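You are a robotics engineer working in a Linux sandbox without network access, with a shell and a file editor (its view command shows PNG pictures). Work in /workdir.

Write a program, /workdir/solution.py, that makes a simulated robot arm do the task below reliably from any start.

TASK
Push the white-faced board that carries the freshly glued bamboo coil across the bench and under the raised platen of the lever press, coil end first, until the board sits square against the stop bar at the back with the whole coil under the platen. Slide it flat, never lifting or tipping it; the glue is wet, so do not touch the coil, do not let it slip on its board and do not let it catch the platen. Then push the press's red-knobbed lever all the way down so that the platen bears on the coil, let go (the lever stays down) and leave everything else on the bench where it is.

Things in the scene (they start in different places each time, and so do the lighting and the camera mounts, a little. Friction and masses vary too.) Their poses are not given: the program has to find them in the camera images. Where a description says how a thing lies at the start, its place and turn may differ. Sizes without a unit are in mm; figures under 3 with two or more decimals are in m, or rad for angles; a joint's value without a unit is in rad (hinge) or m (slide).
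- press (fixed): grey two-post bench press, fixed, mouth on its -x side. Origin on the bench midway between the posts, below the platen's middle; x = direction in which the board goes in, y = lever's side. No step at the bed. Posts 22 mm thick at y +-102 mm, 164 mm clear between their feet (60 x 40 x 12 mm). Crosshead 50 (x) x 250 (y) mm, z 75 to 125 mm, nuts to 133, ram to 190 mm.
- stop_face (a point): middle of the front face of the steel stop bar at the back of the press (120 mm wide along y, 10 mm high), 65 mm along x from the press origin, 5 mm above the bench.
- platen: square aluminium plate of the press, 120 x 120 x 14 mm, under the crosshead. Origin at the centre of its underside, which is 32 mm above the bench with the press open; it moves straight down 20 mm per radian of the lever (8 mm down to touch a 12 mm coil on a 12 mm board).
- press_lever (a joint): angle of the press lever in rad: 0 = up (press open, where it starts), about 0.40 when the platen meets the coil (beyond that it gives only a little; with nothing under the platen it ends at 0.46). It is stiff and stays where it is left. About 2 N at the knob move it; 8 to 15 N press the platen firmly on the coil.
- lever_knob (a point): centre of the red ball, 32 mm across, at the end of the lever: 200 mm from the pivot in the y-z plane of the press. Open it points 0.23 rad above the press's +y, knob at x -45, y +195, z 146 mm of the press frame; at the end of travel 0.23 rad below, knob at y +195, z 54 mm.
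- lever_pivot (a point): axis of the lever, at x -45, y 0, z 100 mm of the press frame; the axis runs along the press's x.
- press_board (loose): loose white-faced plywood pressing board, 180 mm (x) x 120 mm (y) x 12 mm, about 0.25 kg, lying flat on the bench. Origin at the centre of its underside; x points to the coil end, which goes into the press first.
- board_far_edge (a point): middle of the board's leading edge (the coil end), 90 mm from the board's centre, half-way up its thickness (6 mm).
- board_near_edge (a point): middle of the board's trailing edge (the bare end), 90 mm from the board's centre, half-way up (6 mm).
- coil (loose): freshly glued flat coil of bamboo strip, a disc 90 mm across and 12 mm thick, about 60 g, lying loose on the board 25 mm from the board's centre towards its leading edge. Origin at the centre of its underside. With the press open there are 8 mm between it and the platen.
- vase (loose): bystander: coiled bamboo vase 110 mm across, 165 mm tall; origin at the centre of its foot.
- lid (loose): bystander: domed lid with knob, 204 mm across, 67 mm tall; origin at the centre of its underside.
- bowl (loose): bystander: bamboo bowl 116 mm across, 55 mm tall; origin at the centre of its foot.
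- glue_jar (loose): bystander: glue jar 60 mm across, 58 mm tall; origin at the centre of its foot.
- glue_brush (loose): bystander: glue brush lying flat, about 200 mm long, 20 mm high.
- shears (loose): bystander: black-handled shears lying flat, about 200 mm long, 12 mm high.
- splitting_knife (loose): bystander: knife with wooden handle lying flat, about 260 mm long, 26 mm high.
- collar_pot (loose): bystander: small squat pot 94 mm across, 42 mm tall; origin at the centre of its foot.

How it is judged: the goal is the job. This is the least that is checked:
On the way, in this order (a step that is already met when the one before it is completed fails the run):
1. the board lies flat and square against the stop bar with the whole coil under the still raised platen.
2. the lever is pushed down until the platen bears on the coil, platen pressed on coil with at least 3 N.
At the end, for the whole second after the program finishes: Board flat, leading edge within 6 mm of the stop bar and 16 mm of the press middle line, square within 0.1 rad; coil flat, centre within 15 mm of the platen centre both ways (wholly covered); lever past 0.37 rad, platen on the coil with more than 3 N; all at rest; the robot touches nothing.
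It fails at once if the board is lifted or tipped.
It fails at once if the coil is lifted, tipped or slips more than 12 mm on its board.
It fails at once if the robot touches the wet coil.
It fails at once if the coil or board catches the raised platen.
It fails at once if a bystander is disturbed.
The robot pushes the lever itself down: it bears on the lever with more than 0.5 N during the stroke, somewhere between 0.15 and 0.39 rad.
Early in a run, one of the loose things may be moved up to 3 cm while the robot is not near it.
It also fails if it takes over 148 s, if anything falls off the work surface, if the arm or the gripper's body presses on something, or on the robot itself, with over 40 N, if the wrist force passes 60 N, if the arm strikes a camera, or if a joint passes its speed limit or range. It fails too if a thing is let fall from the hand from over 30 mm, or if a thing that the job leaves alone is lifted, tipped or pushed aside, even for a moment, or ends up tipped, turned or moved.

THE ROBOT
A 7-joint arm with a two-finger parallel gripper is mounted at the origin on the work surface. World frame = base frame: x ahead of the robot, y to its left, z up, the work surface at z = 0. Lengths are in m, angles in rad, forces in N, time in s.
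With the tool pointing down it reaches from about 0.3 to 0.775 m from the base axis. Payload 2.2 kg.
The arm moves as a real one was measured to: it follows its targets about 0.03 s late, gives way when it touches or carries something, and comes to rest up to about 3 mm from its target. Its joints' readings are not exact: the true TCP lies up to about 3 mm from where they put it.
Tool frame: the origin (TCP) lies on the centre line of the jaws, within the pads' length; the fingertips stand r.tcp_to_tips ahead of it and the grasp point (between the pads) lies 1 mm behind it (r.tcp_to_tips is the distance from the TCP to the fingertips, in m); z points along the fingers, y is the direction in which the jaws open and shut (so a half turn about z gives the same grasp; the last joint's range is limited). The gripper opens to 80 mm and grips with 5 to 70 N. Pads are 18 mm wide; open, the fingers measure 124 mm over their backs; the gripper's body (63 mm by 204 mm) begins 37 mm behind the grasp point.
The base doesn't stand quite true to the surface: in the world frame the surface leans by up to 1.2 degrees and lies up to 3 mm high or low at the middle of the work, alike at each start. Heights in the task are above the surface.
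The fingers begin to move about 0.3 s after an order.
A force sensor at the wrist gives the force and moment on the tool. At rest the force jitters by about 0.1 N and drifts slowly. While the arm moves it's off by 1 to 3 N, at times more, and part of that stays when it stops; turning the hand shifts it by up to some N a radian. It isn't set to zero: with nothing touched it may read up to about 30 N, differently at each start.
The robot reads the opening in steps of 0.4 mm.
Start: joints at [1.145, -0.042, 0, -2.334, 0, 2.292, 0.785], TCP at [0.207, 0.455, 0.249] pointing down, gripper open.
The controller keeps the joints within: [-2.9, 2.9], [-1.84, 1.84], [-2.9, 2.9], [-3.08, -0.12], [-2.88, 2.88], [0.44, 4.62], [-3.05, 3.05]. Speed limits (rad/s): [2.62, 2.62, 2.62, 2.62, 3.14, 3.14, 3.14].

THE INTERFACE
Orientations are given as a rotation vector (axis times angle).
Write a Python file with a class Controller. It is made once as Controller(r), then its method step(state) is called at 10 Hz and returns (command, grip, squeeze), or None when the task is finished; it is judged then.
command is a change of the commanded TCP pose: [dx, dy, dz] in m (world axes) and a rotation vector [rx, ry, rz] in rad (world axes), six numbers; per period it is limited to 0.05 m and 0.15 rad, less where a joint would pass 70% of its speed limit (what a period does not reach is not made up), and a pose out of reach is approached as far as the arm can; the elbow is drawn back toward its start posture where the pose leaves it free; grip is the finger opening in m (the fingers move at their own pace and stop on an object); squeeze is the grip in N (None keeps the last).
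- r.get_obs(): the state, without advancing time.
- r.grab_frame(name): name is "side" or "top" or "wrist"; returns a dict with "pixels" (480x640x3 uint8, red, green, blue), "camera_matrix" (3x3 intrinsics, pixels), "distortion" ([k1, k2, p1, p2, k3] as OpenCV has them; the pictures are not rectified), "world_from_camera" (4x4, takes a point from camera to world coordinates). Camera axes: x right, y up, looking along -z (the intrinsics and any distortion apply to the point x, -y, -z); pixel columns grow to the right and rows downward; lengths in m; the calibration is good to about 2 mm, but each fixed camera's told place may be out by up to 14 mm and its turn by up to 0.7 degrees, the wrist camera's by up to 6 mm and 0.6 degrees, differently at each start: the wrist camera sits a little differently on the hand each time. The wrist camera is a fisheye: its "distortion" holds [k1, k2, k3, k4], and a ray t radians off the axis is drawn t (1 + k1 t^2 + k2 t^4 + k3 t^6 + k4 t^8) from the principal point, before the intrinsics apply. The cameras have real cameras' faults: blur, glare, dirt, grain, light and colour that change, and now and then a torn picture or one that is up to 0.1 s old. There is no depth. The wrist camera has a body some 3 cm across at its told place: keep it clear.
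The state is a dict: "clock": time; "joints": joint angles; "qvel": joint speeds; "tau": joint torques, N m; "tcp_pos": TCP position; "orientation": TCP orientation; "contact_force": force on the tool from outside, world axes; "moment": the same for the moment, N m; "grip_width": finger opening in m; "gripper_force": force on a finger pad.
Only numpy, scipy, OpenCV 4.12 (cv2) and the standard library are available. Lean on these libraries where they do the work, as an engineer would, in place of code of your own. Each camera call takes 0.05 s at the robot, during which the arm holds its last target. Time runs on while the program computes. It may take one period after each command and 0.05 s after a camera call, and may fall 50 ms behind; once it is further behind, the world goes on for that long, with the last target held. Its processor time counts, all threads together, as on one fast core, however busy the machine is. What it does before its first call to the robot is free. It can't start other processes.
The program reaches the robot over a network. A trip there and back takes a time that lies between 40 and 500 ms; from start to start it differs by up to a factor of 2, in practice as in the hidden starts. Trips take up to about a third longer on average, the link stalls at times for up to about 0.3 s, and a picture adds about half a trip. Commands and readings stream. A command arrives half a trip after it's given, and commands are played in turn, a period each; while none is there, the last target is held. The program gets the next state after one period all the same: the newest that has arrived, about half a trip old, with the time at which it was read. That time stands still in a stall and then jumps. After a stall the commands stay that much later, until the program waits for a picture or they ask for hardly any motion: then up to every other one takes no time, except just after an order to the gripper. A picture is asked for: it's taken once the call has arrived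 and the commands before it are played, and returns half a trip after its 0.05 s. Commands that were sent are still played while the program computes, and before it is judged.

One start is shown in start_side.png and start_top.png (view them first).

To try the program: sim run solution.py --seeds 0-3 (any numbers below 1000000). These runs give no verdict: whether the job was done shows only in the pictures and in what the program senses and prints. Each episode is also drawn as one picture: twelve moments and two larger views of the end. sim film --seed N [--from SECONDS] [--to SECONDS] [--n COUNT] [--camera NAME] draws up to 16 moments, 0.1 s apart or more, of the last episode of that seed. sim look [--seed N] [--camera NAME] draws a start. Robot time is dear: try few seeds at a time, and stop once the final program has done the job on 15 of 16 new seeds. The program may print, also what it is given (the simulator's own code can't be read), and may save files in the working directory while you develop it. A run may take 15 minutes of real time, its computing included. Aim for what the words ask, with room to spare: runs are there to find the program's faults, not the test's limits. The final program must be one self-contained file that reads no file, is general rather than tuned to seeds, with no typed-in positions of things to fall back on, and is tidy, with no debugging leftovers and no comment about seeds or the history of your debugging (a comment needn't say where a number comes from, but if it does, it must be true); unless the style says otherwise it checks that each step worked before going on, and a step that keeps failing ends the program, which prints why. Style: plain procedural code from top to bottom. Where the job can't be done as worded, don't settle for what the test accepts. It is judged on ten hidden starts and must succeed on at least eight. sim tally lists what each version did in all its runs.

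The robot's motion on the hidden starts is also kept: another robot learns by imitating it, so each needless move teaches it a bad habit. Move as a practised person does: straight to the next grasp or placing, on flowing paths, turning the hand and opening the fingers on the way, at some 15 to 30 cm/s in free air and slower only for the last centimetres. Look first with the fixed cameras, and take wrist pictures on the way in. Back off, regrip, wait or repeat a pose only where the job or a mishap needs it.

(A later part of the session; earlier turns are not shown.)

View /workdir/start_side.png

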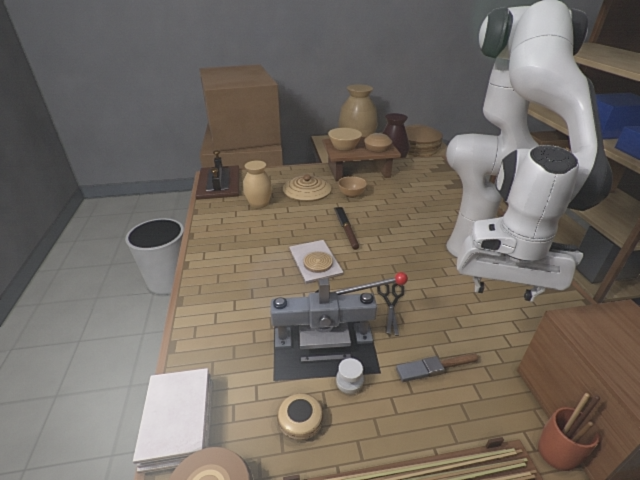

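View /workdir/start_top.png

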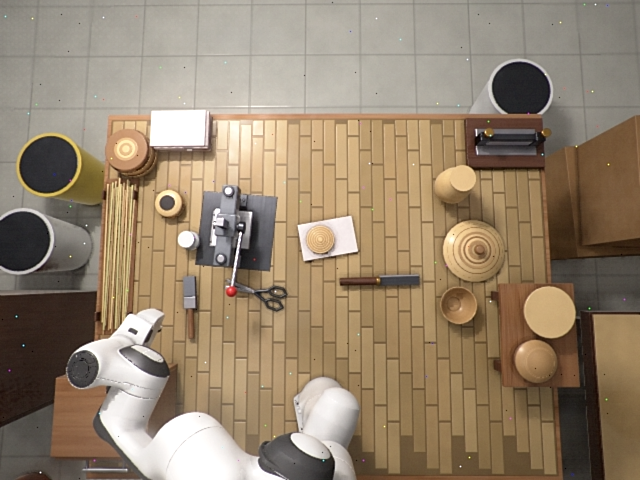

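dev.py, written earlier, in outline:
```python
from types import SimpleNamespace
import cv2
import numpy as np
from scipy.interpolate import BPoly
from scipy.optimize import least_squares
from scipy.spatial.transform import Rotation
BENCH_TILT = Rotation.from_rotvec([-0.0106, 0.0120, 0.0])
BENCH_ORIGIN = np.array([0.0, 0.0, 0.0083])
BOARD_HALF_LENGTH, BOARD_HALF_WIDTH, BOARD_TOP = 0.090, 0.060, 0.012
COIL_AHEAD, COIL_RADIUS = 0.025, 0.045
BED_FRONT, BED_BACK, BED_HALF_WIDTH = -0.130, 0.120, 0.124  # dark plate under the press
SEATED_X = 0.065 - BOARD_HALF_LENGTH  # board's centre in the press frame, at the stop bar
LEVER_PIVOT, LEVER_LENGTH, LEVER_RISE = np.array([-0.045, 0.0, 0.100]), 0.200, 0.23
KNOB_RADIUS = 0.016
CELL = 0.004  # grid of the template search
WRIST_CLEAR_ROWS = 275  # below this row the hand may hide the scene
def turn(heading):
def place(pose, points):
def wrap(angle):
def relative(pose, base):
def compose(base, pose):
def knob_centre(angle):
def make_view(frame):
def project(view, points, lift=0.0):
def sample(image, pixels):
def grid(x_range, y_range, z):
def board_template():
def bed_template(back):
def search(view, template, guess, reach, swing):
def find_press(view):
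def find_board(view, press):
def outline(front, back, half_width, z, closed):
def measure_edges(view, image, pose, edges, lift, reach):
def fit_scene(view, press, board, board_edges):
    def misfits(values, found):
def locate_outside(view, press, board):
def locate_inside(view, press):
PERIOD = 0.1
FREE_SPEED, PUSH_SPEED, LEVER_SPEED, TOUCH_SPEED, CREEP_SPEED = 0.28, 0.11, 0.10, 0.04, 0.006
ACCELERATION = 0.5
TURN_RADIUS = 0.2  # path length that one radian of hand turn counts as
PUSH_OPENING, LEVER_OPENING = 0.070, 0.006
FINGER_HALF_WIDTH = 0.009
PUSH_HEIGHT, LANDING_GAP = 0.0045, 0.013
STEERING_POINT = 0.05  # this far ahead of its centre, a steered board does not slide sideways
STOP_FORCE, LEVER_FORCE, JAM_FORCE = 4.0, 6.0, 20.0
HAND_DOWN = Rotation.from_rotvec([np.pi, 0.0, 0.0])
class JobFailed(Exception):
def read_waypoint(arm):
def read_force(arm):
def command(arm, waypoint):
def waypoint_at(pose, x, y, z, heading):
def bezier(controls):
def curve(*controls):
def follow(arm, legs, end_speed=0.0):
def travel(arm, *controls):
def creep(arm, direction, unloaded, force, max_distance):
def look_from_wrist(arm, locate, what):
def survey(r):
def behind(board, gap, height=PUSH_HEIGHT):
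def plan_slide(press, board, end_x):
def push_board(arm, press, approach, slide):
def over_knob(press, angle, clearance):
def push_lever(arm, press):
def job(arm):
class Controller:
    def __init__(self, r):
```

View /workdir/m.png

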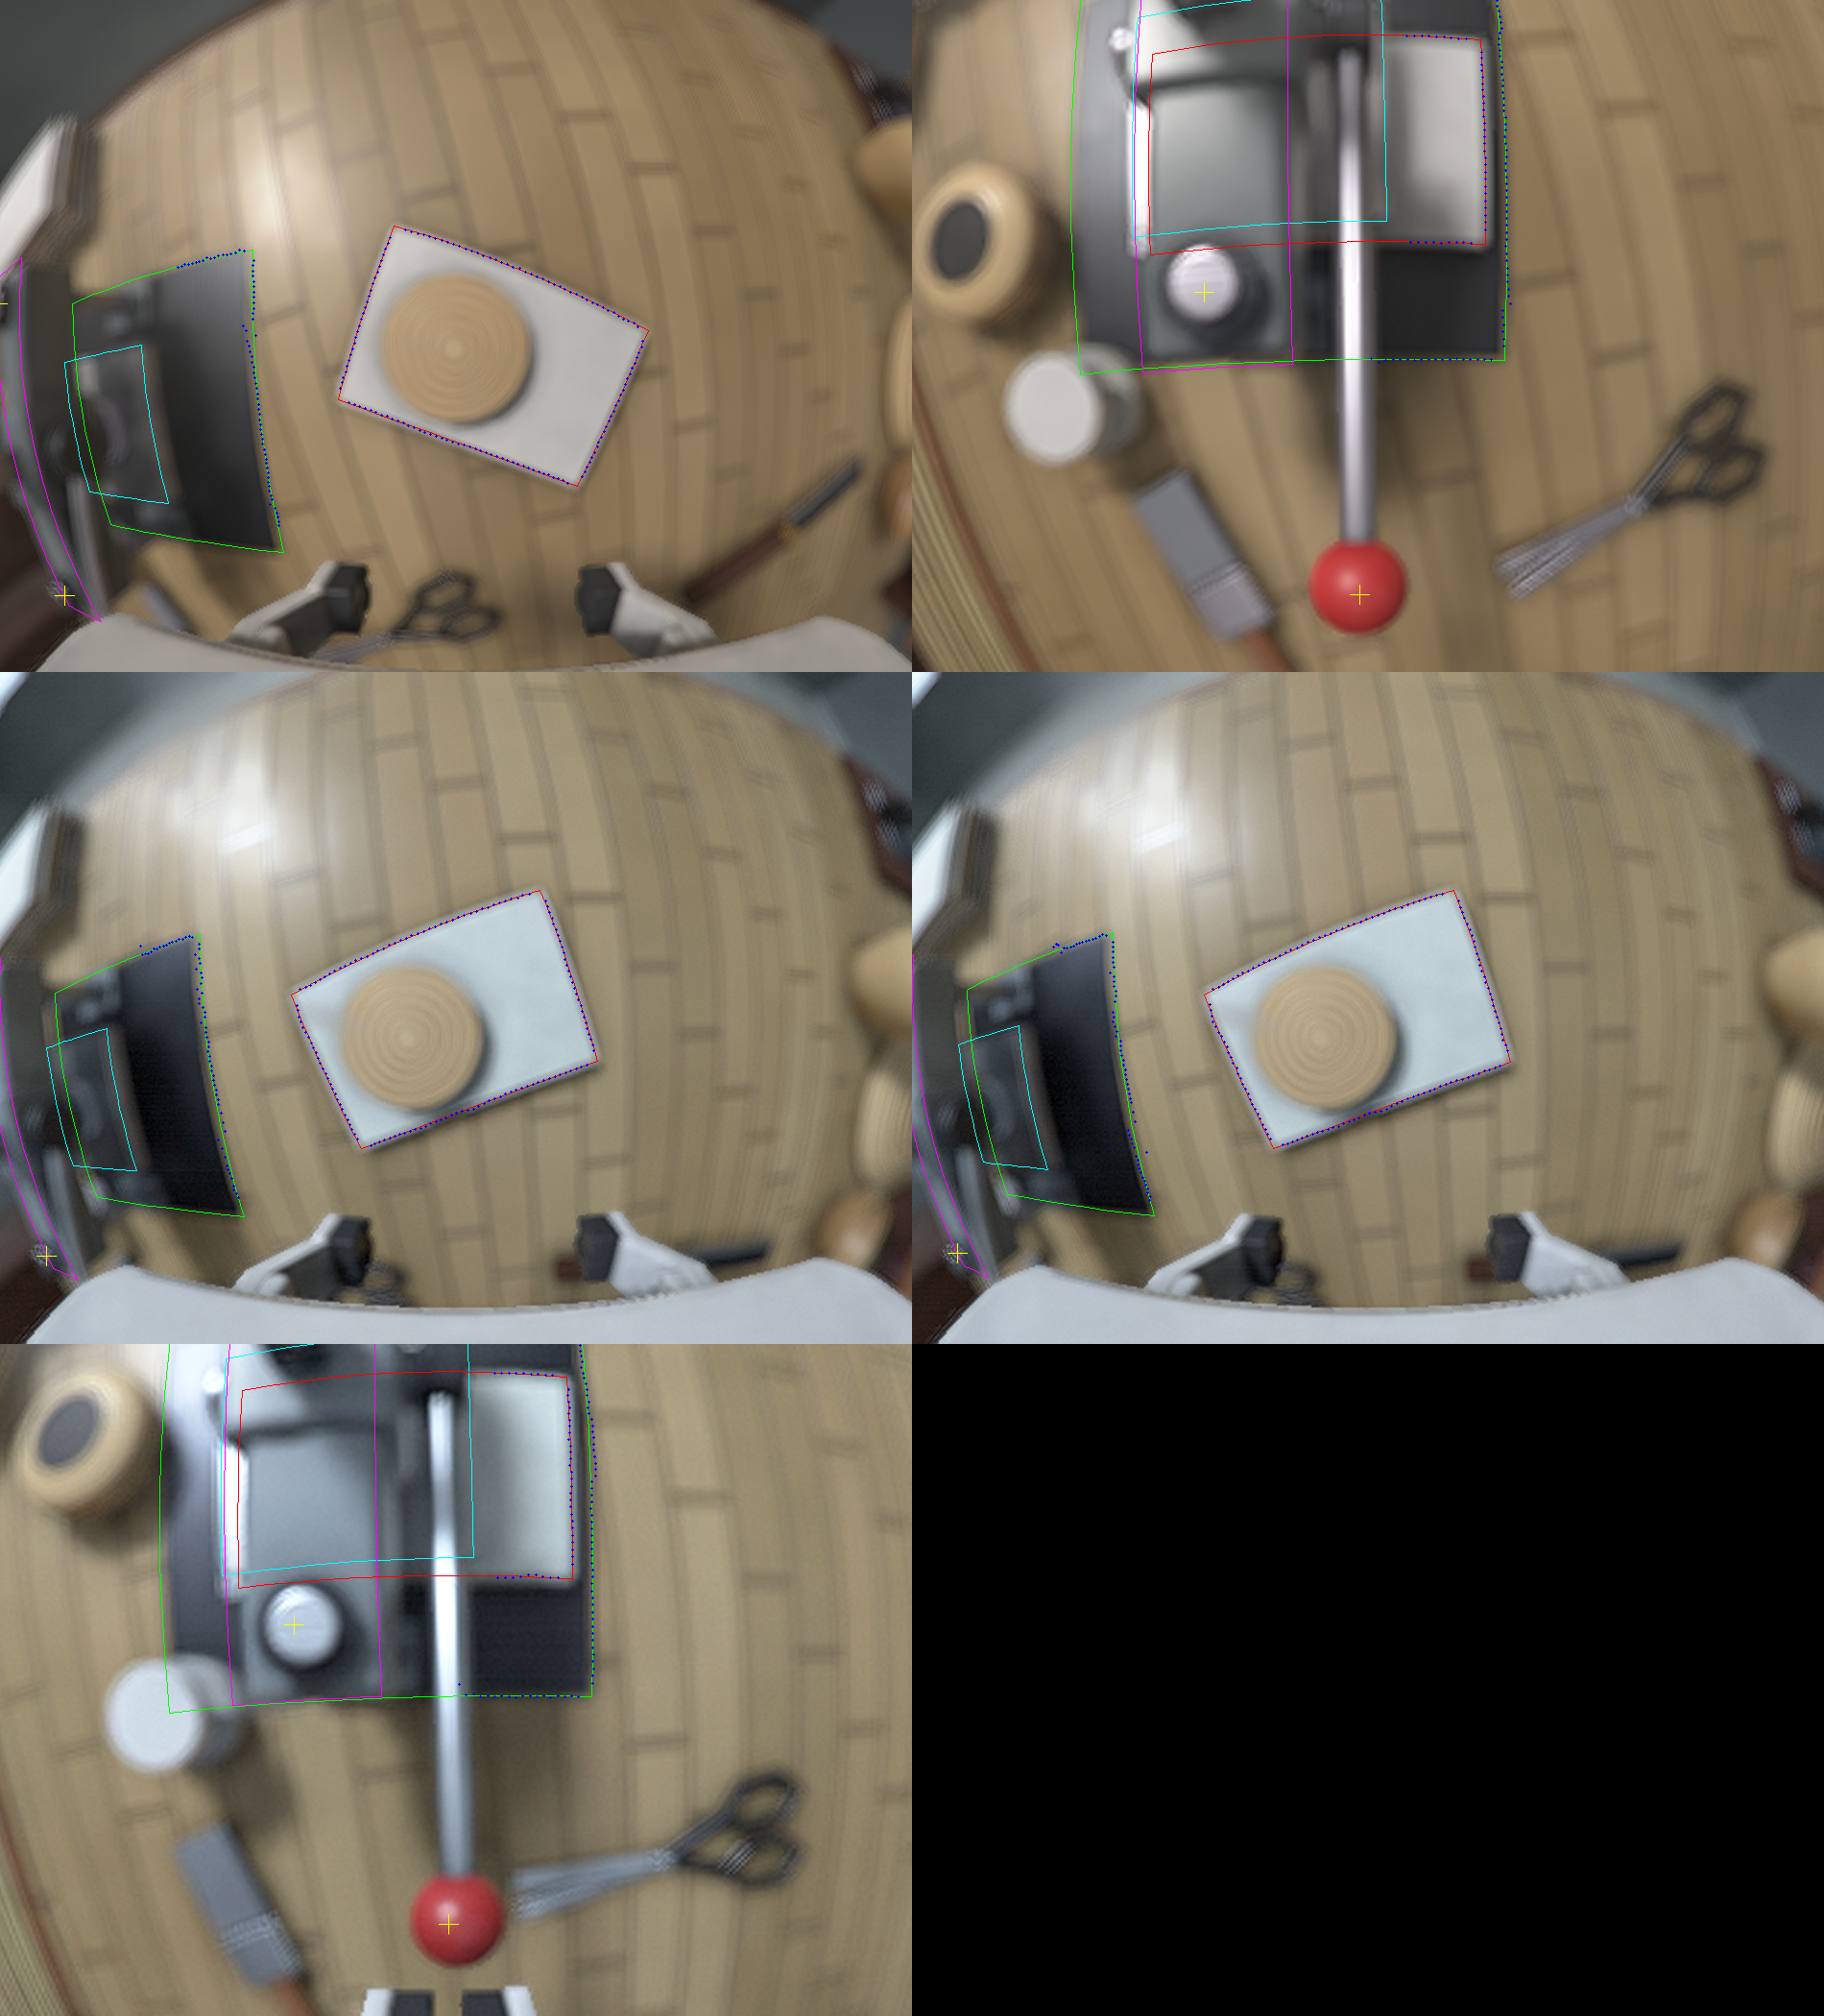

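```bash
cd /workdir; cat > pl.py <<'E'
from dev import *
def plan2(board,end_x,deg=6,w=0.5,pw=1):
    x,y,h=board; L=end_x-x; u=np.linspace(0,1,80)
    def tr(v):
        c=np.vstack([[y,h],v.reshape(-1,2),[0,0],[0,0]]); b=bezier(c); return b(u),b(u,1)/L
    def cost(v):
        p,d=tr(v); slip=np.arctan(d[:,0])-p[:,1]; k=d[:,1]
        r=np.concatenate([slip/w]+[(0.095*slip+s*k)/0.04 for s in(.0027,.0081)])
        return r*abs(r)**(pw-1)
    p,_=tr(least_squares(cost,np.zeros(2*(deg-2))).x)
    return np.c_[x+L*u,p]
def rep(n,P):
    P=np.array(P); d=np.diff(P,axis=0); ds=np.hypot(d[:,0],d[:,1]); th=(P[1:,2]+P[:-1,2])/2
    t=np.tan(np.arctan2(d[:,1],d[:,0])-th); k=d[:,2]/ds
    cl=9
    for p in P:
        e=place(p,[[x,s*.06,0] for x in np.linspace(-.09,.09,40) for s in(-1,1)]); m=abs(e[:,0])<.035
        if m.any(): cl=min(cl,.082-abs(e[m,1]).max())
    H=np.array([behind(p,0) for p in P])
    print(f'  {n:10s} slip {abs(t).max():.2f} yc {abs(.095*t+.0027*k).max()*1e3:.0f} {abs(.095*t+.0081*k).max()*1e3:.0f} head {P[:,2].min():.2f} {P[:,2].max():.2f} clear {cl*1e3:.0f} handlen {np.linalg.norm(np.diff(H[:,:2],axis=0),axis=1).sum():.3f}')
for b in[(-.3066,-.04,-.326),(-.326,-.039,.369),(-.28,-.06,-.35),(-.33,.02,-.1),(-.3,.04,0)]:
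    print(b); rep('barrow',plan_slide(np.zeros(3),np.array(b),-.032))
    for deg,w,pw in((3,.5,1),(4,.5,1),(5,.5,1),(5,.5,2),(4,.5,2)): rep(f'{deg} {w} {pw}',plan2(b,-.032,deg,w,pw))
E
python3 pl.py
python3 - <<'E'
import pickle,glob,cv2,numpy as np
o=[]
for f in sorted(glob.glob('/workdir/data/p_*')):
    D=pickle.load(open(f,'rb')); a,b=[cv2.cvtColor(D[k]['pixels'],cv2.COLOR_RGB2GRAY) for k in('top','top2')]
    o.append(np.dstack([a,a,b])[80:400,80:600])
cv2.imwrite('/workdir/m.png',np.vstack([np.hstack(o[:2]),np.hstack(o[2:])]))
E
```

View /workdir/m.png

```text
(-0.3066, -0.04, -0.326)
  barrow     slip 0.52 yc 24 25 head -0.33 0.40 clear 18 handlen 0.353
  3 0.5 1    slip 0.25 yc 18 55 head -0.33 0.23 clear 11 handlen 0.317
  4 0.5 1    slip 0.25 yc 15 33 head -0.33 0.32 clear 14 handlen 0.324
  5 0.5 1    slip 0.27 yc 15 30 head -0.33 0.33 clear 14 handlen 0.324
  5 0.5 2    slip 0.30 yc 17 24 head -0.33 0.36 clear 11 handlen 0.335
  4 0.5 2    slip 0.31 yc 21 26 head -0.33 0.31 clear 9 handlen 0.330
(-0.326, -0.039, 0.369)
  barrow     slip 0.19 yc 8 12 head -0.03 0.37 clear 22 handlen 0.311
  3 0.5 1    slip 0.10 yc 2 16 head 0.00 0.37 clear 20 handlen 0.306
  4 0.5 1    slip 0.10 yc 3 12 head -0.01 0.37 clear 20 handlen 0.307
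  5 0.5 1    slip 0.11 yc 3 11 head -0.01 0.37 clear 20 handlen 0.307
  5 0.5 2    slip 0.11 yc 6 9 head -0.02 0.37 clear 17 handlen 0.309
  4 0.5 2    slip 0.11 yc 6 9 head -0.01 0.37 clear 17 handlen 0.308
(-0.28, -0.06, -0.35)
  barrow     slip 0.77 yc 40 27 head -0.35 0.55 clear 16 handlen 0.374
  3 0.5 1    slip 0.37 yc 27 67 head -0.35 0.33 clear 4 handlen 0.318
  4 0.5 1    slip 0.39 yc 25 43 head -0.35 0.43 clear 6 handlen 0.329
  5 0.5 1    slip 0.42 yc 26 38 head -0.35 0.44 clear 3 handlen 0.328
  5 0.5 2    slip 0.44 yc 27 32 head -0.35 0.47 clear -1 handlen 0.344
  4 0.5 2    slip 0.46 yc 32 34 head -0.35 0.42 clear -1 handlen 0.338
(-0.33, 0.02, -0.1)
  barrow     slip 0.03 yc 1 2 head -0.10 0.00 clear 22 handlen 0.299
  3 0.5 1    slip 0.03 yc 1 2 head -0.10 0.00 clear 22 handlen 0.299
  4 0.5 1    slip 0.02 yc 1 2 head -0.10 0.00 clear 22 handlen 0.299
  5 0.5 1    slip 0.02 yc 1 2 head -0.10 0.00 clear 22 handlen 0.299
  5 0.5 2    slip 0.02 yc 1 2 head -0.10 0.00 clear 22 handlen 0.299
  4 0.5 2    slip 0.02 yc 1 2 head -0.10 0.00 clear 22 handlen 0.299
(-0.3, 0.04, 0)
  barrow     slip 0.21 yc 9 13 head -0.25 0.00 clear 20 handlen 0.286
  3 0.5 1    slip 0.14 yc 9 28 head -0.18 0.00 clear 17 handlen 0.279
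  4 0.5 1    slip 0.13 yc 7 14 head -0.20 0.00 clear 19 handlen 0.279
  5 0.5 1    slip 0.14 yc 7 15 head -0.20 0.00 clear 19 handlen 0.279
  5 0.5 2    slip 0.13 yc 6 11 head -0.21 0.00 clear 20 handlen 0.280
  4 0.5 2    slip 0.14 yc 8 12 head -0.21 0.00 clear 19 handlen 0.280
```

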